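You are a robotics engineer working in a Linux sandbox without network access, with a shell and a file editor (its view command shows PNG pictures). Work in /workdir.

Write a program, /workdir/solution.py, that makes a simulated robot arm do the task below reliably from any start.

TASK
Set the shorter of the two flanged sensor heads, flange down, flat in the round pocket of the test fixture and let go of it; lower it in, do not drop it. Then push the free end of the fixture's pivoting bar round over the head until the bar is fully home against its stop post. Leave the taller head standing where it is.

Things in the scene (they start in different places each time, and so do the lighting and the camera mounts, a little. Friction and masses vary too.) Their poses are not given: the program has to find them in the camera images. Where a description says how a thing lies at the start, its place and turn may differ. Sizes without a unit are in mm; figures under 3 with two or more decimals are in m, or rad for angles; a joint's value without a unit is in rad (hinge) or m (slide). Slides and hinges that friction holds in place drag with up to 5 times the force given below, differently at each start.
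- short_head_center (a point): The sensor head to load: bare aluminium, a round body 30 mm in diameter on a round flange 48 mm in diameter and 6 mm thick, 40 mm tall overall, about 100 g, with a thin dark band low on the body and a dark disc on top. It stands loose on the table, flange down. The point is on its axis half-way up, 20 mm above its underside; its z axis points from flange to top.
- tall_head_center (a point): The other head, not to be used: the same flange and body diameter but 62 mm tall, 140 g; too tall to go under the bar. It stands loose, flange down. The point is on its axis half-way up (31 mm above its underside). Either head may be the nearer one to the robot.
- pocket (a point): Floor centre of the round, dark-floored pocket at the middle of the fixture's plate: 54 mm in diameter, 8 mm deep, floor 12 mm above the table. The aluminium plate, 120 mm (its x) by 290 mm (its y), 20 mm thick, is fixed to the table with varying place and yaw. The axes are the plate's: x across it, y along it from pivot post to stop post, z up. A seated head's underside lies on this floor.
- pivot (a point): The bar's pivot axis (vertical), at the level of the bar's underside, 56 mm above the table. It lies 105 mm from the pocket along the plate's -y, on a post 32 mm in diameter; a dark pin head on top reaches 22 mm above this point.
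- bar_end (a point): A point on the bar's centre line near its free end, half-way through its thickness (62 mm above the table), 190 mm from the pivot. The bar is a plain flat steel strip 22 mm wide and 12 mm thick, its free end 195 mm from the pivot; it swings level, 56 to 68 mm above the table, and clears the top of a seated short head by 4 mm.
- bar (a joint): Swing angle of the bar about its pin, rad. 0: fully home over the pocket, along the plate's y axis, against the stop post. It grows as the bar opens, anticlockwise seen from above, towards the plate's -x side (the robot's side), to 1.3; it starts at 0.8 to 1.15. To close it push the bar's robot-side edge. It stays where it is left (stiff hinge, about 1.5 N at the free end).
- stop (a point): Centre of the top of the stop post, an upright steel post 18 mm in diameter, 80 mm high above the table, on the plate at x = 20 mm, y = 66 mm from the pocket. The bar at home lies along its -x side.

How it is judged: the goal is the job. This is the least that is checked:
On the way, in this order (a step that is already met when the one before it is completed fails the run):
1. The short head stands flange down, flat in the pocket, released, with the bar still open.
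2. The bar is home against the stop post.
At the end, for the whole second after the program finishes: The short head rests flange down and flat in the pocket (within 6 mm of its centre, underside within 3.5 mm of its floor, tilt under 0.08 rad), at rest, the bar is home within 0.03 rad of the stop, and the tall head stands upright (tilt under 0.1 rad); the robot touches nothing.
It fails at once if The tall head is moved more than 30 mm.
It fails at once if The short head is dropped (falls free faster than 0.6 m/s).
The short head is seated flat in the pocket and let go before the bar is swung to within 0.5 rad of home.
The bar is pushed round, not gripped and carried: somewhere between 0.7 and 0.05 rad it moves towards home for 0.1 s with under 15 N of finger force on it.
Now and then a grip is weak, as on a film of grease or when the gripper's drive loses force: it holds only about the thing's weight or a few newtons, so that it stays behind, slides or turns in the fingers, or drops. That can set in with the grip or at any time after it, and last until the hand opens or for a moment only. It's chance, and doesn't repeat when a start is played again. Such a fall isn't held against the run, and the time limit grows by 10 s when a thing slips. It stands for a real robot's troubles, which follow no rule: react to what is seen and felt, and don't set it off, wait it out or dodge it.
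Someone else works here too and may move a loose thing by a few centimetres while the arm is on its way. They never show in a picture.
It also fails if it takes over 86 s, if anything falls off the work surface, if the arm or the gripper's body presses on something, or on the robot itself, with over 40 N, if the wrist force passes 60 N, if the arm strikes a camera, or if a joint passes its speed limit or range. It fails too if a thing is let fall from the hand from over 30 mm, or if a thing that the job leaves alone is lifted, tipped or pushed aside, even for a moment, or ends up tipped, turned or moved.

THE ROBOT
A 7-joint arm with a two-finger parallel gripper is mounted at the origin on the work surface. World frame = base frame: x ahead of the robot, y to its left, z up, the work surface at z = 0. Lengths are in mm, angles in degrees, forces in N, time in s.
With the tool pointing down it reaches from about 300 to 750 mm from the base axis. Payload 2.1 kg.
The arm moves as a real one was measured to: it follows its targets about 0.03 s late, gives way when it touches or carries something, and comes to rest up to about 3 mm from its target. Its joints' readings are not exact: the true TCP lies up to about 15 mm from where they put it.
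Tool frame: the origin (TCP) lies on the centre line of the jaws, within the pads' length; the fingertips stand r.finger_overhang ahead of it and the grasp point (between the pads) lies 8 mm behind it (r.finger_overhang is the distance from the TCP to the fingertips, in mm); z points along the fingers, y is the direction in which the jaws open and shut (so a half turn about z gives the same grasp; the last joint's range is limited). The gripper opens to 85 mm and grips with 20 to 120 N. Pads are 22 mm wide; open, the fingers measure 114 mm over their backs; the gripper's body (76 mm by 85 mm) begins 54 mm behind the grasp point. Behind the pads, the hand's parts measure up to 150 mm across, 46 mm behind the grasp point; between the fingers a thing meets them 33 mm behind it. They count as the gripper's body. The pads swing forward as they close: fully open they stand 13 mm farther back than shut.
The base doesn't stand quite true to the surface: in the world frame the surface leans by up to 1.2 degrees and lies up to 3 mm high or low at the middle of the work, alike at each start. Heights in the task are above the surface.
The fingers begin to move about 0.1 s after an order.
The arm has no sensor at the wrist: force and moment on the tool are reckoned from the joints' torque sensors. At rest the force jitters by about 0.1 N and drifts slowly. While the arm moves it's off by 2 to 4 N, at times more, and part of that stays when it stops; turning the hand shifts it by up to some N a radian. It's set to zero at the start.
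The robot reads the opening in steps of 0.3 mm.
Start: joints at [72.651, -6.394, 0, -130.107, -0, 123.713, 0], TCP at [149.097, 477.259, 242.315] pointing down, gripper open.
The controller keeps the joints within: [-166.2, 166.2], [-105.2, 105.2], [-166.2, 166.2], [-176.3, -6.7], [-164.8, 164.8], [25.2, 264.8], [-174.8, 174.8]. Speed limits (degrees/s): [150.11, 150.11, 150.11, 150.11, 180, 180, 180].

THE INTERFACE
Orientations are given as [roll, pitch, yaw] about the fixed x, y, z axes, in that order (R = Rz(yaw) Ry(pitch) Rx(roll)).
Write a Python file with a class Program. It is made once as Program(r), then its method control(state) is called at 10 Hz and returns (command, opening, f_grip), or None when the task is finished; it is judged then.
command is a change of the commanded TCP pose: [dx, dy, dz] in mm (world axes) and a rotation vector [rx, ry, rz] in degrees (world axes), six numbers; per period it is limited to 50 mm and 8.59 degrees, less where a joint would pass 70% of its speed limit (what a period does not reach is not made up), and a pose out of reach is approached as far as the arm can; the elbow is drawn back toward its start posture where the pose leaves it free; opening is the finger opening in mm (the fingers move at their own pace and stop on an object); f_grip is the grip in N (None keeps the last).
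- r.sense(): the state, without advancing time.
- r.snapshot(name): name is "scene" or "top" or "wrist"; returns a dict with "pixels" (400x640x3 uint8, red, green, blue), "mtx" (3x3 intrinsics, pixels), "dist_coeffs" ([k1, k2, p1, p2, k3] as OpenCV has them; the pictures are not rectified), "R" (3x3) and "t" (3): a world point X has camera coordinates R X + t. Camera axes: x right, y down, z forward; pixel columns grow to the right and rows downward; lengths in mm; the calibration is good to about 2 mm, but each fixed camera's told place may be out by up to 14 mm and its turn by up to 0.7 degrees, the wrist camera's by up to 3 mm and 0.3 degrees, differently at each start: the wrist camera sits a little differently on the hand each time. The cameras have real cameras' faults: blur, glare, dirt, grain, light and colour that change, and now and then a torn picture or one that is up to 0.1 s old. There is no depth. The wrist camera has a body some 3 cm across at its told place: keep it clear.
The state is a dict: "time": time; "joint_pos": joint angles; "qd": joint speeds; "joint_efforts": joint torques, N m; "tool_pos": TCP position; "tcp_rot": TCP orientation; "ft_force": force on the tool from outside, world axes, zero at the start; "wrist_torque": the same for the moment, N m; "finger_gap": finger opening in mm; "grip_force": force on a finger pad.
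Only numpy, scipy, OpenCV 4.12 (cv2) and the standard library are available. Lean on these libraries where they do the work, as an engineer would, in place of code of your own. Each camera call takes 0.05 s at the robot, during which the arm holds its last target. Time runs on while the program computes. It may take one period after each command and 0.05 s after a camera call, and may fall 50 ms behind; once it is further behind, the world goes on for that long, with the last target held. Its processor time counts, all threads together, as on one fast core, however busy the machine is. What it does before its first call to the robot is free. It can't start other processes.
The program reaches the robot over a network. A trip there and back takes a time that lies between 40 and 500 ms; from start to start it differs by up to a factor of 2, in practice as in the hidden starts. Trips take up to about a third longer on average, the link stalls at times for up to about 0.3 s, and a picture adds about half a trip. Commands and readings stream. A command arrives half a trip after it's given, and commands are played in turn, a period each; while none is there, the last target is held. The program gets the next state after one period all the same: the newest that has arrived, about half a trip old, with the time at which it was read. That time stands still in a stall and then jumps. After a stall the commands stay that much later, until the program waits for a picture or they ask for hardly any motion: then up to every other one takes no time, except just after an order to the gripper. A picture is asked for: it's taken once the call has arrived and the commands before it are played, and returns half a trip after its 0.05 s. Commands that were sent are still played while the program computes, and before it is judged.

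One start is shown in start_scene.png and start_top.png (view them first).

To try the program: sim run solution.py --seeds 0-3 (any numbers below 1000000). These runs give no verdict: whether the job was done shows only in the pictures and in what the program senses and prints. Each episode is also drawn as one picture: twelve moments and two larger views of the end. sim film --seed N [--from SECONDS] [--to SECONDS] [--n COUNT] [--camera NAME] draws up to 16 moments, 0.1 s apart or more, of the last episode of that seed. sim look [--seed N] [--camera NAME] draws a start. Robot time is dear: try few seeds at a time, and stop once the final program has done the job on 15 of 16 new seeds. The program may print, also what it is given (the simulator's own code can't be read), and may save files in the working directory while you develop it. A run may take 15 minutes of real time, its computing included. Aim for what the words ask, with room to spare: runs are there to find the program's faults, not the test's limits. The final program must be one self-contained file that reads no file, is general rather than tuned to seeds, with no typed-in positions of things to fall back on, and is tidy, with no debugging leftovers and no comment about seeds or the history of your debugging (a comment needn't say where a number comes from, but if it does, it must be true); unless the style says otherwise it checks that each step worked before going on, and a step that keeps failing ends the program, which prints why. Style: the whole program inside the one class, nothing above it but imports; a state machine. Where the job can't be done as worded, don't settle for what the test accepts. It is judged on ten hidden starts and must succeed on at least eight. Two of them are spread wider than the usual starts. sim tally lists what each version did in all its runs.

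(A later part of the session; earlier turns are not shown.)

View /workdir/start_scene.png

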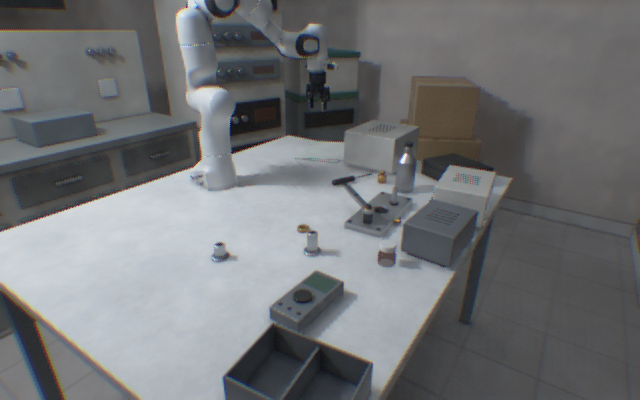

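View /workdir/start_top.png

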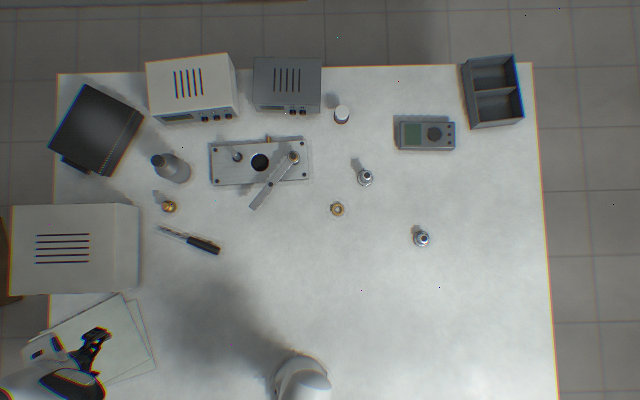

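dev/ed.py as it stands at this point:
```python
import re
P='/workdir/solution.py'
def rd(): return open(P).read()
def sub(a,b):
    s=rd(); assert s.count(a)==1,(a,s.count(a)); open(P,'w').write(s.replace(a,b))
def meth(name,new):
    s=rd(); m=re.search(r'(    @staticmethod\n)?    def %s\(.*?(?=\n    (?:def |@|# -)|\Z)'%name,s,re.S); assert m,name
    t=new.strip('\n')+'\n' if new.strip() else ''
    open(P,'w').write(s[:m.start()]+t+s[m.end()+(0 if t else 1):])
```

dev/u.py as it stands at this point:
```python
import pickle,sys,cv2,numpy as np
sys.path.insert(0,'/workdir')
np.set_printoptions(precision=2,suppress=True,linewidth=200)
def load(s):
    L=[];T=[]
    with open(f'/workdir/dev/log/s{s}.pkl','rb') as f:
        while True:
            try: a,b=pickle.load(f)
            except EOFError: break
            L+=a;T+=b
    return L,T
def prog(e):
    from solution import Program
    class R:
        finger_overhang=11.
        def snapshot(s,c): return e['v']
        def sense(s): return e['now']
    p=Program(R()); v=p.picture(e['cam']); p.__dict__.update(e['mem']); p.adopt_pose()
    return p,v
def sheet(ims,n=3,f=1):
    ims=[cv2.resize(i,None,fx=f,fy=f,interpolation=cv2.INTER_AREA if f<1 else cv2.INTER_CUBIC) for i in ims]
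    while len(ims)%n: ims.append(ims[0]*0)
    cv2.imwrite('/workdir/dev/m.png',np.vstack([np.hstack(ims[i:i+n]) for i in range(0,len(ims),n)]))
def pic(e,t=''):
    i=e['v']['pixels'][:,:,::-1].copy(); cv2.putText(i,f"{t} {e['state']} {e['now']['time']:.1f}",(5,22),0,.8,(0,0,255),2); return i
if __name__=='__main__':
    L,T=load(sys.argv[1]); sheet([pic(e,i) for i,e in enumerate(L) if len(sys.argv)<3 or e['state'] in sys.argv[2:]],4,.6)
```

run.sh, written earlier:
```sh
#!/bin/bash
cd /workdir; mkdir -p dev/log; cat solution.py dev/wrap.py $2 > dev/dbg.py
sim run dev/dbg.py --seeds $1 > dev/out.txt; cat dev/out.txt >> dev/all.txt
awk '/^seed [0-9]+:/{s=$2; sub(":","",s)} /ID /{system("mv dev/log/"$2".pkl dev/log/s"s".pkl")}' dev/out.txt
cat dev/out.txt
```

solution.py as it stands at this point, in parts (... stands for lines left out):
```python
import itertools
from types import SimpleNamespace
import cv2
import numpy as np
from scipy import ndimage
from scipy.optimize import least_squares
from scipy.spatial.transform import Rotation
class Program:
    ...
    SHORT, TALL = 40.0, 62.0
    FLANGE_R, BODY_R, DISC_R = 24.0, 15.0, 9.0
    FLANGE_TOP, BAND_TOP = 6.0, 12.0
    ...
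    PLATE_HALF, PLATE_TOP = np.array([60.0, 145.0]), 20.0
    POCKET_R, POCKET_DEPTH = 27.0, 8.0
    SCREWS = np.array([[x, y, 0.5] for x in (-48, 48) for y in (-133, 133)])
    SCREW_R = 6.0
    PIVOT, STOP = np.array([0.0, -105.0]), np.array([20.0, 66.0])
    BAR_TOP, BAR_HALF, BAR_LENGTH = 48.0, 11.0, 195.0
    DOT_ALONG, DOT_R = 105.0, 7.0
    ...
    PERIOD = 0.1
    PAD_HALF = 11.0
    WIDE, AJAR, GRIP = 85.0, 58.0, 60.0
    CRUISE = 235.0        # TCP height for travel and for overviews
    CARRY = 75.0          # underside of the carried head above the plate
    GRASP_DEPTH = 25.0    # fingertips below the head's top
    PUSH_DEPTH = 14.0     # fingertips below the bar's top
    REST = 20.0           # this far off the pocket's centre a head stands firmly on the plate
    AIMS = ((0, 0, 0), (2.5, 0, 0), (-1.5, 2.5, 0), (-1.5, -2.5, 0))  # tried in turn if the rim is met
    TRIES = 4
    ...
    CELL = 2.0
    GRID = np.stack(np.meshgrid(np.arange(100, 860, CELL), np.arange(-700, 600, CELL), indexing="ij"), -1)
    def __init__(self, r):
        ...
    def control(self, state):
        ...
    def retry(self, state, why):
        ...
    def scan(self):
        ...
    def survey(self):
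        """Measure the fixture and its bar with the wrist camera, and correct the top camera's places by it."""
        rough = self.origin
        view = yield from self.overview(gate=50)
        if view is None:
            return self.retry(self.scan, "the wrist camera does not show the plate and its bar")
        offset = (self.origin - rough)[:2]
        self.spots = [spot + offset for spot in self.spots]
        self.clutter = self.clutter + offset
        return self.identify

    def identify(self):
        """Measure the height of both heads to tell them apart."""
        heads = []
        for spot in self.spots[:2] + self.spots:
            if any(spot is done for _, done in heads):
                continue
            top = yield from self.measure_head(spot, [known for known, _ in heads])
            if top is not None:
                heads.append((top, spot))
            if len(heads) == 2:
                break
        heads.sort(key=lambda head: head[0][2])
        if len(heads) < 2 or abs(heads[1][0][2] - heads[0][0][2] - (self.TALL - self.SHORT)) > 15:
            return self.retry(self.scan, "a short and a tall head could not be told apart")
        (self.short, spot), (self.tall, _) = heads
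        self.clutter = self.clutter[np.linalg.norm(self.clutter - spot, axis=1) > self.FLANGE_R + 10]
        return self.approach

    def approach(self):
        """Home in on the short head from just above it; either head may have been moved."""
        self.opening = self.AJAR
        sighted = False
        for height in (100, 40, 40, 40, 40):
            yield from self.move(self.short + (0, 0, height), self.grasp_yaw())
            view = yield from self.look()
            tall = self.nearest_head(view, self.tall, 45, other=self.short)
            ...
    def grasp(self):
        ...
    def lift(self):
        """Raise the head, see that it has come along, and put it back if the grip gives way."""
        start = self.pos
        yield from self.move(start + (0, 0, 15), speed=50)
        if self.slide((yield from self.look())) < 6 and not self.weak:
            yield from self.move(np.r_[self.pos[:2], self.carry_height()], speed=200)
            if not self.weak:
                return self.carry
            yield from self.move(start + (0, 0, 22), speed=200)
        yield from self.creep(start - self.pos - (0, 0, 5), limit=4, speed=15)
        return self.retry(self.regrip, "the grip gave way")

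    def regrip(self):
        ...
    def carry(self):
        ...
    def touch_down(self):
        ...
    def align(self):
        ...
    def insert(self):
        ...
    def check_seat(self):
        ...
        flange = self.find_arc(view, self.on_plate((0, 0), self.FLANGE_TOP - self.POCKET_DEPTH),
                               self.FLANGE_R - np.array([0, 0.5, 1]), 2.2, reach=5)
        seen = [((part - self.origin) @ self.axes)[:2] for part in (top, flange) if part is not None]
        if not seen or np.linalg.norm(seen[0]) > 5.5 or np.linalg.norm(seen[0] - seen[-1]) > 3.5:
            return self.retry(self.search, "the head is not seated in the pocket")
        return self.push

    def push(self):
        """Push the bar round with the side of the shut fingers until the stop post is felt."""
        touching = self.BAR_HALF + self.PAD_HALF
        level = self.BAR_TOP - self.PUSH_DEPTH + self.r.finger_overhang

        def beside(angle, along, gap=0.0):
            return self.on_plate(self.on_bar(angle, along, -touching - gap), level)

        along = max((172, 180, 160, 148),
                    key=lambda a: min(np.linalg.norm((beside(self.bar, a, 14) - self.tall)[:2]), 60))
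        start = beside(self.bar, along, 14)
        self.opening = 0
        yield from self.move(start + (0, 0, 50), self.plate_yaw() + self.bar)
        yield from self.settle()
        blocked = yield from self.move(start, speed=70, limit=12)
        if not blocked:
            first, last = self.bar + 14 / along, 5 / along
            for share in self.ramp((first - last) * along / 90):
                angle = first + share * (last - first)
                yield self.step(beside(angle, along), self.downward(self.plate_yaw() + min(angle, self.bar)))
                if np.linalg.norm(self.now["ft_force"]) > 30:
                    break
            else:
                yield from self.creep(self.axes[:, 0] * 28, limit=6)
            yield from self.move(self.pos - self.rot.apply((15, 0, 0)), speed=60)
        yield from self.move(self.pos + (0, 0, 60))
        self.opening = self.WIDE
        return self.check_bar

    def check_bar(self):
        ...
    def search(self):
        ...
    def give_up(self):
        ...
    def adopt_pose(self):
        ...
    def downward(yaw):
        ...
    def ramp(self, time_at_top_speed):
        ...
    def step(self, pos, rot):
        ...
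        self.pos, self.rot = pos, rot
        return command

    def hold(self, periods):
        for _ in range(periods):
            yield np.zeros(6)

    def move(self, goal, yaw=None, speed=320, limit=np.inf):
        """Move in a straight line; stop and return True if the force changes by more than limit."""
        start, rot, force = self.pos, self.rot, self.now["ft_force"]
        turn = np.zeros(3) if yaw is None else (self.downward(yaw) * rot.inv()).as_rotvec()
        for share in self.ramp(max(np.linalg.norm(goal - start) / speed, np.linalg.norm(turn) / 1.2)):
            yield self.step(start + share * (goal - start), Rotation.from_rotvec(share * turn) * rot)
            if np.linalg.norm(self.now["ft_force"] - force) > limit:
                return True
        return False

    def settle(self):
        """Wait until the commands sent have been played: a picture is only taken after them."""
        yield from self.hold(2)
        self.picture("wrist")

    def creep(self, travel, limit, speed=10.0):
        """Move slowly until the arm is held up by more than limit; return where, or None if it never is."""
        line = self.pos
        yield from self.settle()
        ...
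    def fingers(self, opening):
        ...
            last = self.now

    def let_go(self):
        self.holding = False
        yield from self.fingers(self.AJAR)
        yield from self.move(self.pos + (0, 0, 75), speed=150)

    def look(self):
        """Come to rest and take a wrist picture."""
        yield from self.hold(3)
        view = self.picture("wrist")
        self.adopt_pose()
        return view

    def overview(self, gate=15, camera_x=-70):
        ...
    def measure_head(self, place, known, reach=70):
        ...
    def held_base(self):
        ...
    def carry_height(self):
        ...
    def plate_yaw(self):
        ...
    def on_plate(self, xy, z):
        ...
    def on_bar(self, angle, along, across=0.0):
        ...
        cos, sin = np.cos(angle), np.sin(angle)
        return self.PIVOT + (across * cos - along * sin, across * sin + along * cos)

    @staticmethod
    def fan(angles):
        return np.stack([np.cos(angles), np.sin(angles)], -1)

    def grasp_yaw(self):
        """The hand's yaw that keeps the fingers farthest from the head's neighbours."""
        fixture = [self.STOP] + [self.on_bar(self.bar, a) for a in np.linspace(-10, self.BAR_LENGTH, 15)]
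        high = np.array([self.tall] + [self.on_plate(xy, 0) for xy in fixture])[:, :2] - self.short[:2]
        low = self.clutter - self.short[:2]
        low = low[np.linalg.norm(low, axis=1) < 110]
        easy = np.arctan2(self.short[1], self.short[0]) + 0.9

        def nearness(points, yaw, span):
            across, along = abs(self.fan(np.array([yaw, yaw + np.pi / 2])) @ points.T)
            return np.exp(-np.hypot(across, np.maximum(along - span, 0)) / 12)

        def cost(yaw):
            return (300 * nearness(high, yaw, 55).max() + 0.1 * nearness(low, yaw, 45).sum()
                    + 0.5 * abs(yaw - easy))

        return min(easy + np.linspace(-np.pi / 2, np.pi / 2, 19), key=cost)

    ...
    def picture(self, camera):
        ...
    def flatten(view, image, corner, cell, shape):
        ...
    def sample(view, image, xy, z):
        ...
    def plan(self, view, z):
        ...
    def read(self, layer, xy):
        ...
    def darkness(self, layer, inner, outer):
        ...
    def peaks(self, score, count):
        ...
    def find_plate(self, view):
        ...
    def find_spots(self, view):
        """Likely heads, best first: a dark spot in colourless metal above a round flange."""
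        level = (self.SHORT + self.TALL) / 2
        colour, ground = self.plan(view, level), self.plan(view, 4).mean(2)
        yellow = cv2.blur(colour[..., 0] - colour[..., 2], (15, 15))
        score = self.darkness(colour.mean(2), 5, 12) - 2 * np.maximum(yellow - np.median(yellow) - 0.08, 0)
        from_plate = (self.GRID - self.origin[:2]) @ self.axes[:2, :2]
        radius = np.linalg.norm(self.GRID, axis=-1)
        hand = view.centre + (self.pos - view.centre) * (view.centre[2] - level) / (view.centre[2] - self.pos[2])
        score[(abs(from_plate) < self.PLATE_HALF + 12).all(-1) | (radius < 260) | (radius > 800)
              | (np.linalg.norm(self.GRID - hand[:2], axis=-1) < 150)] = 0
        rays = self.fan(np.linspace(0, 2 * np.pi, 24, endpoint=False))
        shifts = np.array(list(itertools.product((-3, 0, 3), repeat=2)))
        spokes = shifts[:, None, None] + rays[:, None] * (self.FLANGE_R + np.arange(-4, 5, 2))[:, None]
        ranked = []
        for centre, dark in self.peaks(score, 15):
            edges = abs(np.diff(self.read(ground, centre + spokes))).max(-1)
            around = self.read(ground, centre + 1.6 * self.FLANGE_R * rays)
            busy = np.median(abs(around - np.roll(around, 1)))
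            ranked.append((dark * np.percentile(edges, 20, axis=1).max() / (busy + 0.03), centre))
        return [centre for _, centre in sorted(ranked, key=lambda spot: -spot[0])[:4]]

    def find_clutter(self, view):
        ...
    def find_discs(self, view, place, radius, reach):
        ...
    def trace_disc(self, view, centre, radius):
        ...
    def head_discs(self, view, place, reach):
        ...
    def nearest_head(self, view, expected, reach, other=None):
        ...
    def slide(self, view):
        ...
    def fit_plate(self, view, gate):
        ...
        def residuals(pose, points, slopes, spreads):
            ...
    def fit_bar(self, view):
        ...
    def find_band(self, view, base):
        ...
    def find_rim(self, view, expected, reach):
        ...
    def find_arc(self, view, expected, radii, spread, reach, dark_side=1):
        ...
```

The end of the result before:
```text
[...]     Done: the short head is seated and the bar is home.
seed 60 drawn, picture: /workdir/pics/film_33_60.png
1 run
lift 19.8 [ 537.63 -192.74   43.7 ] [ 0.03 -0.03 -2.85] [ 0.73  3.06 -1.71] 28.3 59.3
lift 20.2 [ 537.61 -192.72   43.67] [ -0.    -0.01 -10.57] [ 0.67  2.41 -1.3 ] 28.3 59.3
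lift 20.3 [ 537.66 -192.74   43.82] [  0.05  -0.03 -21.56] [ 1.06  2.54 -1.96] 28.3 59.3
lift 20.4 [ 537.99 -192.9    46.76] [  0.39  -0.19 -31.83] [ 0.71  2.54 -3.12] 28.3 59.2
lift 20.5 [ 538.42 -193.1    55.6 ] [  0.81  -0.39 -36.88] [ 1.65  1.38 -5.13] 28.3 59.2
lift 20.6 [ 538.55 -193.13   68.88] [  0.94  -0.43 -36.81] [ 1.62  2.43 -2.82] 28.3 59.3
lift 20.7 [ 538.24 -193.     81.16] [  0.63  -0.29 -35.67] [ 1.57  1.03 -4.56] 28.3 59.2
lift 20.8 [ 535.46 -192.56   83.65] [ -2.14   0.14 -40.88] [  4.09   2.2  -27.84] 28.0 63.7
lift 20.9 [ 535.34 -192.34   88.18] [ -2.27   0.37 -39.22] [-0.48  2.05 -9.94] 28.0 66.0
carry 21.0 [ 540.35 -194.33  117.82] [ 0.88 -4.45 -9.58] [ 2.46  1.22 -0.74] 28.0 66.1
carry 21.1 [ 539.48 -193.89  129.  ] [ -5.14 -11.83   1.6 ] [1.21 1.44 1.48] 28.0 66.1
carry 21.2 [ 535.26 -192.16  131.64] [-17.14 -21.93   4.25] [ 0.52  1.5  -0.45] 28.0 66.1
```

```bash
cd /workdir/dev; python3 - <<'E'
from ed import *
meth('push','''
    def push(self):
        """Push the bar home; if the tall head stands by its free end, first push it away from there."""
        along = self.push_radius()
        yield from self.sweep(along, 0.0 if along >= 150 else self.bar - 0.3)
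        return self.check_bar
''')
sub('''    def look(self):''','''    def sweep(self, along, angle):
        """Push the bar round to angle with the side of the shut fingers; for 0, until the post is felt."""
        level = self.BAR_TOP - self.PUSH_DEPTH + self.r.finger_overhang

        def beside(bar):
            return self.on_plate(self.on_bar(bar, along, -self.BAR_HALF - self.PAD_HALF), level)

        first, last = self.bar + 14 / along, max(angle, 5 / along)
        self.opening = 0
        yield from self.move(beside(first) + (0, 0, 50), self.plate_yaw() + self.bar)
        yield from self.settle()
        if not (yield from self.move(beside(first), speed=70, limit=12)):
            free = self.now["ft_force"]
            for share in self.ramp((first - last) * along / 90):
                bar = first + share * (last - first)
                yield self.step(beside(bar), self.downward(self.plate_yaw() + min(bar, self.bar)))
                if np.linalg.norm(self.now["ft_force"] - free) > 28:
                    break
            else:
                if angle == 0:
                    yield from self.creep(self.axes[:, 0] * 28, limit=6)
            yield from self.move(self.pos - self.rot.apply((15, 0, 0)), speed=60)
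        yield from self.move(self.pos + (0, 0, 60))
        self.opening = self.WIDE

    def look(self):''')
sub("""> self.FLANGE_R + 10]
        return self.approach
""","""> self.FLANGE_R + 10]
        return self.make_room

    def make_room(self):
        \"\"\"If the short head stands close behind the bar, ease the bar away, leaving it well open.\"\"\"
        if self.sidestep() @ self.axes[:, 1] < 0 and self.bar > self.LEAST_OPEN + 0.05:
            yield from self.sweep(self.push_radius(), self.LEAST_OPEN)
            if (yield from self.overview()) is None:
                return self.retry(self.scan, "the bar could not be measured after easing it")
        return self.approach
""")
sub("""    AIMS =""","""    LEAST_OPEN = 0.78     # smallest bar angle at which the head is loaded
    AIMS =""")
sub("""            yield from self.move(np.r_[self.pos[:2], self.carry_height()], speed=200)
            if not self.weak:
                return self.carry
            yield from self.move(start + (0, 0, 22), speed=200)
""","""            if self.sidestep().any():
                yield from self.move(self.pos + self.sidestep(), speed=50)
            yield from self.move(np.r_[self.pos[:2], self.carry_height()], speed=200)
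            if not self.weak:
                return self.carry
            yield from self.move(np.r_[self.pos[:2], start[2] + 18], speed=200)
""")
sub('''    def grasp_yaw(self):''','''    def bar_points(self):
        return [self.on_plate(self.on_bar(self.bar, along), 0) for along in np.linspace(-10, self.BAR_LENGTH, 42)]

    def sidestep(self):
        """The level move that takes the short head's flange well out from under the bar."""
        away = min(((self.short - point) * (1, 1, 0) for point in self.bar_points()), key=np.linalg.norm)
        return away * max((self.FLANGE_R + self.BAR_HALF + 8) / np.linalg.norm(away) - 1, 0)

    def push_radius(self):
        """How far from the pivot to push: opposite the stop post unless the tall head is in the way."""
        def room(along):
            fingers = self.on_plate(self.on_bar(self.bar, along, -35), 0)
            return min(np.linalg.norm((fingers - self.tall)[:2]), 45)

        return max((172, 182, 150, 125, 100), key=room)

    def grasp_yaw(self):''')
sub("""        fixture = [self.STOP] + [self.on_bar(self.bar, a) for a in np.linspace(-10, self.BAR_LENGTH, 15)]
        high = np.array([self.tall] + [self.on_plate(xy, 0) for xy in fixture])[:, :2] - self.short[:2]
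""","""        high = np.array([self.tall, self.on_plate(self.STOP, 0), *self.bar_points()])[:, :2] - self.short[:2]
""")
sub("""        self.spots = [spot + offset for spot in self.spots]
""","""        dot = self.on_plate(self.on_bar(self.bar, self.DOT_ALONG), self.BAR_TOP)[:2]
        self.spots = [spot + offset for spot in self.spots if np.linalg.norm(spot + offset - dot) > 15]
""")
sub("self.spots[:2] + self.spots:","self.spots[:3] + self.spots:")
sub("(radius > 800)","(radius > 785)")
E
./run.sh 60; python3 -c "
from u import *
L,T=load(60)
for k in dict.fromkeys(t[0] for t in T): print(k,max(np.linalg.norm(t[1]['ft_force']) for t in T if t[0]==k).round(1))
"; cat ../solution.py
```

```text
seed 60: ran (53.94 s, 0.09 s of it while the program computed)
  peaks (forces smoothed over 0.04 s; joint_speed as a share of its limit): {'wrist_N': 15.43, 'joint_speed': 0.39}
  printed:
    0.0 scan
    ID c7dee02a
    0.8 survey
        plate [630.9 -68.8  25.8] [-0.7 -0.4 26. ] bar True 1.099
    5.1 identify
        tri [ 468.9 -258.8] [ 466.5 -259.8   67. ]
        tri [ 534.9 -188.8] [ 536.5 -191.6   44.3]
    11.0 make_room
        plate [631.1 -69.1  26. ] [-1.  -0.6 26. ] bar True 0.814
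    19.7 approach
        head [ 535.8 -194.4   44.3] [-0.6 -2.8  0. ]
        head [ 536.  -193.2   44.3] [0.1 1.2 0. ]
    22.7 grasp
        head [ 536.1 -191.7   44.3] [0.1 1.6 0. ]
    26.3 lift
        arc 15.0 [ 1.  -1.3]
        slide 2.5
    28.4 carry
        arc 26.5 [-2.9  0.3]
        arc 15.0 [ 0.9 -1. ]
        slide 2.6
    29.9 touch_down
        creep (array([  0.2,  -0. , -12.4]), array([ 9.7, 13.8, 24. ]))
    34.0 align
        arc 26.5 [ 1.5 -0.2]
        arc 24.0 [-2.4 -1.3]
        arc 15.0 [-2.  -1.3]
    36.0 insert
        creep (array([  0.1,   0.1, -11.6]), array([ 2. , -1.2, 16.2]))
    39.4 check_seat
        plate [630.9 -69.   25.9] [-1.1 -0.7 25.9] bar True 0.816
        head [630.5 -70.1  57.9] [ 0.2 -1.5  0. ]
        arc 24.0 [-1.   1.2]
    41.3 push
        creep (array([ 7.4,  5.8, -0.2]), array([-17.8,  68.3,  44.8]))
    51.1 check_bar
        plate [630.9 -69.   25.9] [-1.2 -0.7 25.8] bar True -0.001
    Done: the short head is seated and the bar is home.
seed 60 drawn, picture: /workdir/pics/film_34_60.png
1 run
scan 0.3
survey 4.2
identify 7.4
make_room 7.2
approach 4.9
grasp 2.7
lift 6.2
carry 4.0
touch_down 5.0
align 10.1
insert 4.6
check_seat 5.0
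push 17.9
check_bar 6.1
import itertools
from types import SimpleNamespace

import cv2
import numpy as np
from scipy import ndimage
from scipy.optimize import least_squares
from scipy.spatial.transform import Rotation


class Program:
    """Seats the short sensor head in the fixture's pocket and pushes the bar home over it.

    A state machine: each state is a generator that yields one command per period and returns the
    next state. The top camera gives rough places. The wrist camera then measures dark discs (screw
    heads, the dot on the bar, the heads' tops) close to where the hand will work, so that most of
    the arm's own error cancels. Lengths are in mm, angles in rad, forces in N.
    """

    # Heads.
    SHORT, TALL = 40.0, 62.0
    FLANGE_R, BODY_R, DISC_R = 24.0, 15.0, 9.0
    FLANGE_TOP, BAND_TOP = 6.0, 12.0

    # Fixture, in the plate's axes, from the centre of the pocket's rim.
    PLATE_HALF, PLATE_TOP = np.array([60.0, 145.0]), 20.0
    POCKET_R, POCKET_DEPTH = 27.0, 8.0
    SCREWS = np.array([[x, y, 0.5] for x in (-48, 48) for y in (-133, 133)])
    SCREW_R = 6.0
    PIVOT, STOP = np.array([0.0, -105.0]), np.array([20.0, 66.0])
    BAR_TOP, BAR_HALF, BAR_LENGTH = 48.0, 11.0, 195.0
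    DOT_ALONG, DOT_R = 105.0, 7.0

    # Hand and motion.
    PERIOD = 0.1
    PAD_HALF = 11.0
    WIDE, AJAR, GRIP = 85.0, 58.0, 60.0
    CRUISE = 235.0        # TCP height for travel and for overviews
    CARRY = 75.0          # underside of the carried head above the plate
    GRASP_DEPTH = 25.0    # fingertips below the head's top
    PUSH_DEPTH = 14.0     # fingertips below the bar's top
    REST = 20.0           # this far off the pocket's centre a head stands firmly on the plate
    LEAST_OPEN = 0.78     # smallest bar angle at which the head is loaded
    AIMS = ((0, 0, 0), (2.5, 0, 0), (-1.5, 2.5, 0), (-1.5, -2.5, 0))  # tried in turn if the rim is met
    TRIES = 4

    # Plan view of the work surface: world x, y of each cell.
    CELL = 2.0
    GRID = np.stack(np.meshgrid(np.arange(100, 860, CELL), np.arange(-700, 600, CELL), indexing="ij"), -1)

    def __init__(self, r):
        self.r = r
        self.start = self.now = None    # first and latest readings
        self.pos = self.rot = None      # commanded TCP pose
        self.opening = self.WIDE
        self.holding = False
        self.weak = False               # the grip force has sagged since the fingers closed
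        self.failures = {}
        self.origin = self.axes = None  # pose of the fixture
        self.bar = None                 # angle of the bar
        self.spots = []                 # places that look like a head from the top camera
        self.clutter = None             # places where the top camera sees anything but table
        self.short = self.tall = None   # centres of the heads' tops
        self.in_hand = None             # centre of the gripped head's underside, in the tool's frame
        self.rim = None                 # centre of the pocket's rim, seen from the placing posture
        self.rim_height = None          # TCP height at which the gripped head touches the plate
        self.rim_landings = 0
        self.state = self.scan()

    def control(self, state):
        self.now = state
        if self.start is None:
            self.start = state
            self.adopt_pose()
        if self.holding and state["grip_force"] < self.GRIP / 2:
            self.weak = True
        if self.holding and state["finger_gap"] < 2 * self.BODY_R - 6:
            self.holding = False
            self.state = self.retry(self.search, "the head slipped out of the fingers")()
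        while True:
            try:
                return next(self.state), self.opening, self.GRIP
            except StopIteration as finished:
                if finished.value is None:
                    return None
                self.state = finished.value()

    def retry(self, state, why):
        """Count a failure; give the state to go on with, or the last one if it keeps happening."""
        self.failures[why] = self.failures.get(why, 0) + 1
        if self.failures[why] >= self.TRIES:
            print(f"Giving up after {self.TRIES} tries: {why}.")
            return self.give_up
        print(f"Trying again: {why}.")
        return state

    # ------------------------------------------------------------------ states

    def scan(self):
        """Find the fixture and likely heads with the top camera, from the start pose, which hides neither."""
        if np.linalg.norm(self.pos - self.start["tool_pos"]) > 10:
            yield from self.move(self.start["tool_pos"], np.radians(self.start["tcp_rot"][2]), speed=250)
        frames = []
        for _ in range(3):
            yield from self.hold(1)
            frames.append(self.picture("top"))
        view = frames[0]
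        view.pixels = np.sort([frame.pixels for frame in frames], axis=0)[1]  # outvotes a torn picture
        if not self.find_plate(view):
            return self.retry(self.scan, "the top camera shows no fixture")
        self.spots = self.find_spots(view)
        self.clutter = self.find_clutter(view)
        if len(self.spots) < 2:
            return self.retry(self.scan, "the top camera does not show two heads")
        return self.survey

    def survey(self):
        """Measure the fixture and its bar with the wrist camera, and correct the top camera's places by it."""
        rough = self.origin
        view = yield from self.overview(gate=50)
        if view is None:
            return self.retry(self.scan, "the wrist camera does not show the plate and its bar")
        offset = (self.origin - rough)[:2]
        dot = self.on_plate(self.on_bar(self.bar, self.DOT_ALONG), self.BAR_TOP)[:2]
        self.spots = [spot + offset for spot in self.spots if np.linalg.norm(spot + offset - dot) > 15]
        self.clutter = self.clutter + offset
        return self.identify

    def identify(self):
        """Measure the height of both heads to tell them apart."""
        heads = []
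        for spot in self.spots[:3] + self.spots:
            if any(spot is done for _, done in heads):
                continue
            top = yield from self.measure_head(spot, [known for known, _ in heads])
            if top is not None:
                heads.append((top, spot))
            if len(heads) == 2:
                break
        heads.sort(key=lambda head: head[0][2])
        if len(heads) < 2 or abs(heads[1][0][2] - heads[0][0][2] - (self.TALL - self.SHORT)) > 15:
            return self.retry(self.scan, "a short and a tall head could not be told apart")
        (self.short, spot), (self.tall, _) = heads
        self.clutter = self.clutter[np.linalg.norm(self.clutter - spot, axis=1) > self.FLANGE_R + 10]
        return self.make_room

    def make_room(self):
        """If the short head stands close behind the bar, ease the bar away, leaving it well open."""
        if self.sidestep() @ self.axes[:, 1] < 0 and self.bar > self.LEAST_OPEN + 0.05:
            yield from self.sweep(self.push_radius(), self.LEAST_OPEN)
            if (yield from self.overview()) is None:
                return self.retry(self.scan, "the bar could not be measured after easing it")
        return self.approach

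    def approach(self):
        """Home in on the short head from just above it; either head may have been moved."""
        self.opening = self.AJAR
        sighted = False
        for height in (100, 40, 40, 40, 40):
            yield from self.move(self.short + (0, 0, height), self.grasp_yaw())
            view = yield from self.look()
            tall = self.nearest_head(view, self.tall, 45, other=self.short)
            if tall is not None:
                self.tall = tall
            top = self.nearest_head(view, self.short, 70, other=self.tall)
            shift = 0.0
            if top is not None:
                sighted, shift, self.short = True, np.linalg.norm(top - self.short), top
            if height < 100 and shift < 5:
                return self.grasp if sighted else self.retry(self.search, "the short head is not where it was")
        return self.retry(self.approach, "the head's measured place does not settle")

    def grasp(self):
        """Lower the fingers round the head's body and close them."""
        sink = (0, 0, self.r.finger_overhang - self.GRASP_DEPTH)
        seen = None
        if not (yield from self.move(self.short + sink, speed=55, limit=10)):
            view = yield from self.look()
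            top = self.nearest_head(view, self.short, 45, other=self.tall)
            seen = self.find_band(view, self.short - (0, 0, self.SHORT)) if top is None else top
        if seen is None or np.linalg.norm((seen - self.short)[:2]) > 10:
            yield from self.move(self.short + (0, 0, 50))
            return self.retry(self.approach, "the fingers did not get round the head")
        self.short = np.r_[seen[:2], self.short[2]]
        yield from self.move(self.short + sink, speed=30)
        yield from self.fingers(0)
        if abs(self.now["finger_gap"] - 2 * self.BODY_R) > 4:
            yield from self.let_go()
            return self.retry(self.approach, "the fingers did not close on the head's body")
        self.in_hand = self.rot.inv().apply(self.short - (0, 0, self.SHORT) - self.now["tool_pos"])
        self.holding, self.weak = True, False
        return self.lift

    def lift(self):
        """Raise the head, see that it has come along, and put it back if the grip gives way."""
        start = self.pos
        yield from self.move(start + (0, 0, 15), speed=50)
        if self.slide((yield from self.look())) < 6 and not self.weak:
            if self.sidestep().any():
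                yield from self.move(self.pos + self.sidestep(), speed=50)
            yield from self.move(np.r_[self.pos[:2], self.carry_height()], speed=200)
            if not self.weak:
                return self.carry
            yield from self.move(np.r_[self.pos[:2], start[2] + 18], speed=200)
        yield from self.creep(start - self.pos - (0, 0, 5), limit=4, speed=15)
        return self.retry(self.regrip, "the grip gave way")

    def regrip(self):
        """Open the fingers round the head, which stands on its flange, to take it afresh."""
        self.holding = False
        yield from self.fingers(self.AJAR)
        return self.grasp

    def carry(self):
        """Take the head over the bar and the posts and find the pocket's rim from above it."""
        yaw = self.plate_yaw() + np.pi / 3
        height = self.carry_height()
        if self.pos[2] < height - 5:
            yield from self.move(np.r_[self.pos[:2], height], speed=200)
        yield from self.move(np.r_[self.origin[:2] + self.REST * self.fan(yaw), height], yaw, speed=280)
        view = yield from self.look()
        self.rim = self.find_rim(view, self.origin, reach=10)
        if self.rim is None:
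            return self.retry(self.carry, "the pocket is not in sight")
        self.in_hand[2] += max(self.slide(view), 0)
        return self.touch_down

    def touch_down(self):
        """Feel the plate's height with the head, which stands half over the pocket."""
        above = self.rim + self.rot.apply((self.REST, 0, 0) - self.in_hand) + (0, 0, 7)
        yield from self.move(above, speed=110)
        touch = yield from self.creep(np.array([0, 0, -28.0]), limit=4)
        if touch is None:
            return self.retry(self.carry, "the plate was not felt")
        self.rim_height = touch[2]
        return self.align

    def align(self):
        """Measure head and rim in the same picture, then centre the head just above the pocket."""
        view = yield from self.look()
        expected = np.r_[self.held_base()[:2], self.rim[2]]
        rim = self.find_rim(view, self.rim, reach=3)
        flange = self.find_arc(view, expected, [self.FLANGE_R], 1.1, reach=10)
        band = self.find_band(view, expected)
        seen = [base for base in (band, flange) if base is not None] or [expected]
        base = seen[0]
        turned = np.linalg.norm(seen[-1] - base) > 5
        depth = self.rim[2] + self.SHORT + self.r.finger_overhang - self.rim_height
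        if self.weak or turned or depth < self.GRASP_DEPTH - 9:
            self.short = base + (0, 0, self.SHORT)
            return self.retry(self.regrip, "the head is loose in the fingers")
        aim = self.rot.apply(self.AIMS[self.rim_landings % len(self.AIMS)])
        shift = (self.rim if rim is None else (self.rim + 2 * rim) / 3) + aim - base
        goal = np.r_[(self.pos + shift)[:2], self.rim_height + 4]
        yield from self.move(np.r_[self.pos[:2], goal[2] + 1])
        yield from self.move(goal, speed=50)
        return self.insert

    def insert(self):
        """Lower the head until it touches, and let go only if it has gone down to the pocket's floor."""
        touch = yield from self.creep(np.array([0, 0, -self.POCKET_DEPTH - 16]), limit=4)
        if touch is not None and self.rim_height - touch[2] < self.POCKET_DEPTH - 2.5:
            self.rim_landings += 1
            yield from self.move(self.pos + (0, 0, 10))
            return self.retry(self.touch_down, "the head landed on the pocket's rim")
        yield from self.let_go()
        return self.check_seat
< truncated lines 325-538 >
...ng * cos)

    @staticmethod
    def fan(angles):
        return np.stack([np.cos(angles), np.sin(angles)], -1)

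    def bar_points(self):
        return [self.on_plate(self.on_bar(self.bar, along), 0) for along in np.linspace(-10, self.BAR_LENGTH, 42)]

    def sidestep(self):
        """The level move that takes the short head's flange well out from under the bar."""
        away = min(((self.short - point) * (1, 1, 0) for point in self.bar_points()), key=np.linalg.norm)
        return away * max((self.FLANGE_R + self.BAR_HALF + 8) / np.linalg.norm(away) - 1, 0)

    def push_radius(self):
        """How far from the pivot to push: opposite the stop post unless the tall head is in the way."""
        def room(along):
            fingers = self.on_plate(self.on_bar(self.bar, along, -35), 0)
            return min(np.linalg.norm((fingers - self.tall)[:2]), 45)

        return max((172, 182, 150, 125, 100), key=room)

    def grasp_yaw(self):
        """The hand's yaw that keeps the fingers farthest from the head's neighbours."""
        high = np.array([self.tall, self.on_plate(self.STOP, 0), *self.bar_points()])[:, :2] - self.short[:2]
        low = self.clutter - self.short[:2]
        low = low[np.linalg.norm(low, axis=1) < 110]
        easy = np.arctan2(self.short[1], self.short[0]) + 0.9

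        def nearness(points, yaw, span):
            across, along = abs(self.fan(np.array([yaw, yaw + np.pi / 2])) @ points.T)
            return np.exp(-np.hypot(across, np.maximum(along - span, 0)) / 12)

        def cost(yaw):
            return (300 * nearness(high, yaw, 55).max() + 0.1 * nearness(low, yaw, 45).sum()
                    + 0.5 * abs(yaw - easy))

        return min(easy + np.linspace(-np.pi / 2, np.pi / 2, 19), key=cost)

    # ----------------------------------------------------------------- cameras

    def picture(self, camera):
        view = SimpleNamespace(**self.r.snapshot(camera))
        self.now = self.r.sense()
        view.centre = -view.R.T @ view.t
        view.grey = cv2.GaussianBlur(cv2.cvtColor(view.pixels.astype(np.float32), cv2.COLOR_RGB2GRAY), (0, 0), 1)
        return view

    @staticmethod
    def flatten(view, image, corner, cell, shape):
        """The picture laid out on the level through corner: rows run along world x, columns along y."""
        to_camera = np.c_[view.R[:, 1] * cell, view.R[:, 0] * cell, view.R @ corner + view.t]
        maps = cv2.initUndistortRectifyMap(view.mtx, view.dist_coeffs, np.linalg.inv(to_camera), np.eye(3),
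                                           shape[::-1], cv2.CV_32FC1)
        return cv2.remap(image, *maps, cv2.INTER_LINEAR, borderMode=cv2.BORDER_REPLICATE)

    @staticmethod
    def sample(view, image, xy, z):
        """The image's values at a two-dimensional array of world points on level z."""
        seen = xy.reshape(-1, 2) @ view.R[:, :2].T + (z * view.R[:, 2] + view.t)
        pixels, _ = cv2.projectPoints(seen, np.zeros(3), np.zeros(3), view.mtx, view.dist_coeffs)
        return cv2.remap(image, pixels.reshape(xy.shape).astype(np.float32), None, cv2.INTER_LINEAR,
                         borderMode=cv2.BORDER_REPLICATE)

    # -------------------------------------------------------------- top camera

    def plan(self, view, z):
        """Log colour of the picture laid out on the grid at level z."""
        flat = self.flatten(view, view.pixels, np.r_[self.GRID[0, 0], z], self.CELL, self.GRID.shape[:2])
        return np.log(cv2.GaussianBlur(flat.astype(np.float32), (0, 0), 0.8) + 12)

    def read(self, layer, xy):
        cells = np.moveaxis((xy - self.GRID[0, 0]) / self.CELL, -1, 0)
        return ndimage.map_coordinates(layer, cells, order=1, mode="nearest")

    def darkness(self, layer, inner, outer):
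        """How much darker a disc of radius inner is than the darkest part of a ring of radius outer."""
        disc = cv2.getStructuringElement(cv2.MORPH_ELLIPSE, (2 * int(inner / self.CELL) + 1,) * 2)
        radius = int(outer / self.CELL)
        ring = cv2.circle(np.zeros((2 * radius + 1,) * 2, np.uint8), (radius, radius), radius, 1)
        return cv2.erode(layer, ring) - cv2.filter2D(layer, -1, disc / disc.sum())

    def peaks(self, score, count):
        found = (score == ndimage.maximum_filter(score, 31)) & (score > 0)
        order = np.argsort(-score[found])[:count]
        return zip(self.GRID[found][order], score[found][order])

    def find_plate(self, view):
        """Rough pose of the fixture: a dark pocket with four screws round it."""
        layer = self.plan(view, self.PLATE_TOP).mean(2)
        screws = ndimage.maximum_filter(np.clip(self.darkness(layer, 3, 10), 0, 0.25), 3)
        turns = Rotation.from_euler("z", np.arange(-80, 80.0), degrees=True).as_matrix()
        patterns = (self.SCREWS @ turns.transpose(0, 2, 1))[..., :2]
        best = 0.0
        for centre, dark in self.peaks(self.darkness(layer, self.POCKET_R - 3, self.POCKET_R + 7), 8):
            scores = self.read(screws, centre + patterns).sum(1) * min(dark, 0.5)
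            scores = ndimage.uniform_filter1d(scores, 3)
            if scores.max() > best:
                best = scores.max()
                self.origin, self.axes = np.r_[centre, self.PLATE_TOP], turns[scores.argmax()]
        return best > 0.1

    def find_spots(self, view):
        """Likely heads, best first: a dark spot in colourless metal above a round flange."""
        level = (self.SHORT + self.TALL) / 2
        colour, ground = self.plan(view, level), self.plan(view, 4).mean(2)
        yellow = cv2.blur(colour[..., 0] - colour[..., 2], (15, 15))
        score = self.darkness(colour.mean(2), 5, 12) - 2 * np.maximum(yellow - np.median(yellow) - 0.08, 0)
        from_plate = (self.GRID - self.origin[:2]) @ self.axes[:2, :2]
        radius = np.linalg.norm(self.GRID, axis=-1)
        hand = view.centre + (self.pos - view.centre) * (view.centre[2] - level) / (view.centre[2] - self.pos[2])
        score[(abs(from_plate) < self.PLATE_HALF + 12).all(-1) | (radius < 260) | (radius > 785)
              | (np.linalg.norm(self.GRID - hand[:2], axis=-1) < 150)] = 0
        rays = self.fan(np.linspace(0, 2 * np.pi, 24, endpoint=False))
        shifts = np.array(list(itertools.product((-3, 0, 3), repeat=2)))
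        spokes = shifts[:, None, None] + rays[:, None] * (self.FLANGE_R + np.arange(-4, 5, 2))[:, None]
        ranked = []
        for centre, dark in self.peaks(score, 15):
            edges = abs(np.diff(self.read(ground, centre + spokes))).max(-1)
            around = self.read(ground, centre + 1.6 * self.FLANGE_R * rays)
            busy = np.median(abs(around - np.roll(around, 1)))
            ranked.append((dark * np.percentile(edges, 20, axis=1).max() / (busy + 0.03), centre))
        return [centre for _, centre in sorted(ranked, key=lambda spot: -spot[0])[:4]]

    def find_clutter(self, view):
        colour = self.plan(view, 25)[::2, ::2]
        table = cv2.medianBlur((colour * 45).astype(np.uint8), 61) / 45
        return self.GRID[::2, ::2][abs(colour - table).max(2) > 0.25]

    # ------------------------------------------------------------ wrist camera

    def find_discs(self, view, place, radius, reach):
        """Dark level discs of about that radius within reach of place, taken to lie on its level."""
        cell = min(radius / 10, 1.3)
        half = int((reach + 1.5 * radius) / cell)
        corner = place - (half * cell, half * cell, 0)
        layer = np.log(self.flatten(view, view.grey, corner, cell, (2 * half + 1,) * 2) + 8)
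        rise = np.array(np.gradient(cv2.GaussianBlur(layer, (0, 0), 0.8)))
        rise /= np.hypot(*rise) + 0.015
        span = int(radius / cell) + 2
        spokes = np.mgrid[-span:span + 1, -span:span + 1] * cell / radius
        ring = np.maximum(1 - abs(np.hypot(*spokes) - 1) / 0.12, 0)
        score = sum(cv2.filter2D(part, -1, spoke * ring / ring.sum()) for part, spoke in zip(rise, spokes))
        discs = []
        for peak in np.argwhere((score == ndimage.maximum_filter(score, span)) & (score > 0.77)):
            centre, size, misfit = self.trace_disc(view, corner + np.r_[peak * cell, 0], radius)
            if np.linalg.norm(centre - place) < reach and abs(size / radius - 1) < 0.2 and misfit < 0.06 * size:
                ray = centre - view.centre
                discs.append(SimpleNamespace(centre=centre, slope=ray[:2] / -ray[2], radius=size,
                                             score=score[tuple(peak)]))
        return discs

    def trace_disc(self, view, centre, radius):
        """Follow a dark disc's edge to a fraction of a pixel: its centre, radius and mean misfit."""
        rays = self.fan(np.linspace(0, 2 * np.pi, 40, endpoint=False))
        radii = radius * np.linspace(0.7, 1.3, 31)
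        profiles = self.sample(view, view.grey, centre[:2] + rays[:, None] * radii[:, None], centre[2])
        rises = ndimage.gaussian_filter(np.gradient(np.sqrt(profiles + 2), axis=1), 1, mode=("wrap", "nearest"))
        rises *= np.exp(-((radii - radii[np.median(rises, 0).argmax()]) / (0.2 * radius)) ** 2)
        weights = np.maximum(rises - 0.6 * rises.max(1, keepdims=True), 1e-9)
        good = edge = rays * (weights @ radii / weights.sum(1))[:, None]
        for _ in range(3):
            fit = np.linalg.lstsq(np.c_[2 * good, np.ones(len(good))], (good ** 2).sum(1), rcond=None)[0]
            size = np.sqrt(fit[2] + fit[:2] @ fit[:2])
            errors = abs(np.linalg.norm(edge - fit[:2], axis=1) - size)
            good = edge[errors <= 3 * np.median(errors)]
        return centre + np.r_[fit[:2], 0], size, errors.mean()

    def head_discs(self, view, place, reach):
        """Discs like the one on a head's top; those ringed with brass are left out."""
        rays = self.fan(np.linspace(0, 2 * np.pi, 24, endpoint=False))
        rings = np.array([1.1, 1.4, 1.7, 4.0])[:, None, None] * self.DISC_R * rays
        discs = []
        for disc in self.find_discs(view, place, self.DISC_R, reach):
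            colour = np.log(self.sample(view, view.pixels, disc.centre[:2] + rings, place[2]) + 12.0)
            *near, table = np.mean(colour[..., 0] - colour[..., 2], axis=1)
            if max(near) - table < 0.2:
                discs.append(disc)
        return discs

    def nearest_head(self, view, expected, reach, other=None):
        """The top of the head nearest to expected, on its level, leaving out the head at other."""
        discs = self.head_discs(view, expected, reach)
        if other is not None:
            discs = [disc for disc in discs
                     if np.linalg.norm((disc.centre - other)[:2] + disc.slope * (expected - other)[2]) > 20]
        return min((disc.centre for disc in discs), key=lambda top: np.linalg.norm(top - expected), default=None)

    def slide(self, view):
        """How far the gripped head has slid down in the fingers, going by the ray to its band."""
        base, ahead = self.held_base(), self.rot.apply((1, 0, 0))
        seen = self.find_band(view, base - 2 * ahead)
        if seen is None:
            return 0.0
        ray = seen + (0, 0, self.BAND_TOP) - self.BODY_R * ahead - view.centre
        return (seen - base) @ ahead * ray[2] / (ray @ ahead)

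    def fit_plate(self, view, gate):
        """Refine the fixture's pose from the screws and the pocket seen within gate of their places."""
        marks = [(screw, self.SCREW_R, 0.4) for screw in self.SCREWS]
        marks.append((np.array([0, 0, -2.0]), self.POCKET_R, 1.2))
        matches = []
        for point, radius, spread in marks:
            near = self.find_discs(view, self.origin + self.axes @ point, radius, gate)
            if near:
                matches.append((point, max(near, key=lambda disc: disc.score).slope, spread))

        guess = np.r_[self.origin, Rotation.from_matrix(self.axes).as_euler("xyz")]

        def residuals(pose, points, slopes, spreads):
            rays = pose[:3] + Rotation.from_euler("xyz", pose[3:]).apply(points) - view.centre
            misses = (rays[:, :2] + slopes * rays[:, 2:]) / spreads[:, None]
            return np.r_[misses.ravel(), (pose - guess)[3:5] / 0.008]

        for count in range(len(matches), 2, -1):
            fit = min((least_squares(residuals, guess, method="lm", args=tuple(map(np.array, zip(*some))))
                       for some in itertools.combinations(matches, count)), key=lambda fit: fit.cost)
            if fit.cost < 12 and abs(fit.x[2] - self.PLATE_TOP) < 28:
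                self.origin, self.axes = fit.x[:3], Rotation.from_euler("xyz", fit.x[3:]).as_matrix()
                return True
        return False

    def fit_bar(self, view):
        """Measure the bar's angle by the dark dot on it."""
        half_open = self.on_plate(self.on_bar(0.65, self.DOT_ALONG), self.BAR_TOP)
        dots = []
        for disc in self.find_discs(view, half_open, self.DOT_R, 80):
            x, y = ((disc.centre - self.origin) @ self.axes)[:2] - self.PIVOT
            if abs(np.hypot(x, y) - self.DOT_ALONG) < 5:
                dots.append((disc.score - abs(disc.radius / self.DOT_R - 1), np.arctan2(-x, y)))
        # A head in the pocket can pass for the dot of a bar at home, so an open bar's dot goes first.
        dots = [dot for dot in dots if dot[1] > 0.15] or dots
        if dots:
            self.bar = max(dots)[1]
        return bool(dots)

    def find_band(self, view, base):
        """Centre of a head's underside near base, going by the upper edge of its dark band."""
        band = self.find_arc(view, base + (0, 0, self.BAND_TOP), [self.BODY_R], 1.0, reach=7)
        return None if band is None else band - (0, 0, self.BAND_TOP)

    def find_rim(self, view, expected, reach):
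        """Centre of the pocket's rim; its bevel may look dark or light, so the radius is left open."""
        return self.find_arc(view, expected, self.POCKET_R + np.arange(-0.5, 1.6, 0.5), 1.75, reach, dark_side=-1)

    def find_arc(self, view, expected, radii, spread, reach, dark_side=1):
        """Centre of a level circle, dark outside (1) or inside (-1), from its arc that faces the camera."""
        bearing = np.arctan2(*(view.centre - expected)[1::-1])
        rays = self.fan(bearing + np.linspace(-spread, spread, 33))
        centre = expected[:2]
        for span, pitch, sizes in ((reach, 0.8, [np.median(radii)]), (1.5, 0.3, radii)):
            offsets = np.arange(-span, span + pitch / 2, pitch)
            trials = np.r_[centre, 0] + list(itertools.product(offsets, offsets, sizes))
            dark, light = (self.sample(view, view.grey, trials[:, None, :2] + (trials[:, None, 2:] + side) * rays,
                                       expected[2]) for side in (0.7 * dark_side, -0.7 * dark_side))
            contrast = np.log((light + 25) / (dark + 25))
            best = np.tanh(np.maximum(contrast, 0) / 0.5).mean(1).argmax()
            centre = trials[best, :2]
        return np.r_[centre, expected[2]] if np.median(contrast[best]) > 0.08 else None
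```

```bash
cd /workdir/dev; python3 - <<'E'
from ed import *
meth('move','''
    def move(self, goal, yaw=None, speed=320, limit=np.inf):
        """Move in a straight line; stop and return True if the force changes by more than limit."""
        start, force = self.pos, self.now["ft_force"]
        # Blending the angles, rather than turning the shorter way, keeps the last joint in its range.
        angles = self.rot.as_euler("xyz")
        angles[0] %= 2 * np.pi
        turn = np.zeros(3) if yaw is None else (np.pi, 0, yaw) - angles
        for share in self.ramp(max(np.linalg.norm(goal - start) / speed, np.linalg.norm(turn) / 1.2)):
            yield self.step(start + share * (goal - start), Rotation.from_euler("xyz", angles + share * turn))
            if np.linalg.norm(self.now["ft_force"] - force) > limit:
                return True
        return False
''')
sub("self.nearest_head(view, self.tall, 45,","self.nearest_head(view, self.tall, 38,")
sub("+ 0.5 * abs(yaw - easy))","+ 0.3 * abs(yaw - easy) + 0.2 * abs(yaw - self.rot.as_euler(\"xyz\")[2]))")
E
cd ..; python3 -m pyflakes solution.py 2>&1 | head; sed -n 320,545p solution.py | head -0; sim run solution.py --seeds 1000-1007 | sed 's/(forces smoothed.*limit)//'
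```

```text
seed 1000: ran (51.43 s, 0.11 s of it while the program computed)
  peaks : {'wrist_N': 15.68, 'joint_speed': 0.31}; upsets: ['short_head was moved 30 mm at 7.0 s']
  printed:
    Done: the short head is seated and the bar is home.
seed 1001: ran (61.37 s, 0.1 s of it while the program computed)
  peaks : {'wrist_N': 14.44, 'joint_speed': 0.38}; upsets: ['short_head was moved 31 mm at 11.0 s']
  printed:
    Done: the short head is seated and the bar is home.
seed 1002: ran (47.54 s, 0.1 s of it while the program computed)
  peaks : {'wrist_N': 12.87, 'joint_speed': 0.33}
  printed:
    Done: the short head is seated and the bar is home.
seed 1003: ran (47.22 s, 0.12 s of it while the program computed)
  peaks : {'wrist_N': 14.12, 'joint_speed': 0.4}; upsets: ['short_head was moved 34 mm at 5.8 s']
  printed:
    Done: the short head is seated and the bar is home.
seed 1004: ran (53.18 s, 0.1 s of it while the program computed)
  peaks : {'wrist_N': 14.27, 'joint_speed': 0.35}; upsets: ['short_head was moved 32 mm at 6.6 s']
  printed:
    Trying again: the grip gave way.
    Done: the short head is seated and the bar is home.
seed 1005: ran (46.39 s, 0.12 s of it while the program computed)
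  peaks : {'wrist_N': 12.67, 'joint_speed': 0.37}
  printed:
    Done: the short head is seated and the bar is home.
seed 1006: ran (46.68 s, 0.11 s of it while the program computed)
  peaks : {'wrist_N': 17.55, 'joint_speed': 0.35}; upsets: ['short_head was moved 27 mm at 8.9 s']
  printed:
    Done: the short head is seated and the bar is home.
seed 1007: ran (53.64 s, 0.11 s of it while the program computed)
  peaks : {'wrist_N': 17.05, 'joint_speed': 0.35}; upsets: ['short_head was moved 19 mm at 5.6 s']
  printed:
    Trying again: the grip gave way.
    Done: the short head is seated and the bar is home.
seed 1000 drawn, picture: /workdir/pics/film_42_1000.png
seed 1001 drawn, picture: /workdir/pics/film_42_1001.png
seed 1002 drawn, picture: /workdir/pics/film_42_1002.png
seed 1003 drawn, picture: /workdir/pics/film_42_1003.png
seed 1004 drawn, picture: /workdir/pics/film_42_1004.png
seed 1005 drawn, picture: /workdir/pics/film_42_1005.png
seed 1006 drawn, picture: /workdir/pics/film_42_1006.png
seed 1007 drawn, picture: /workdir/pics/film_42_1007.png
8 run
```

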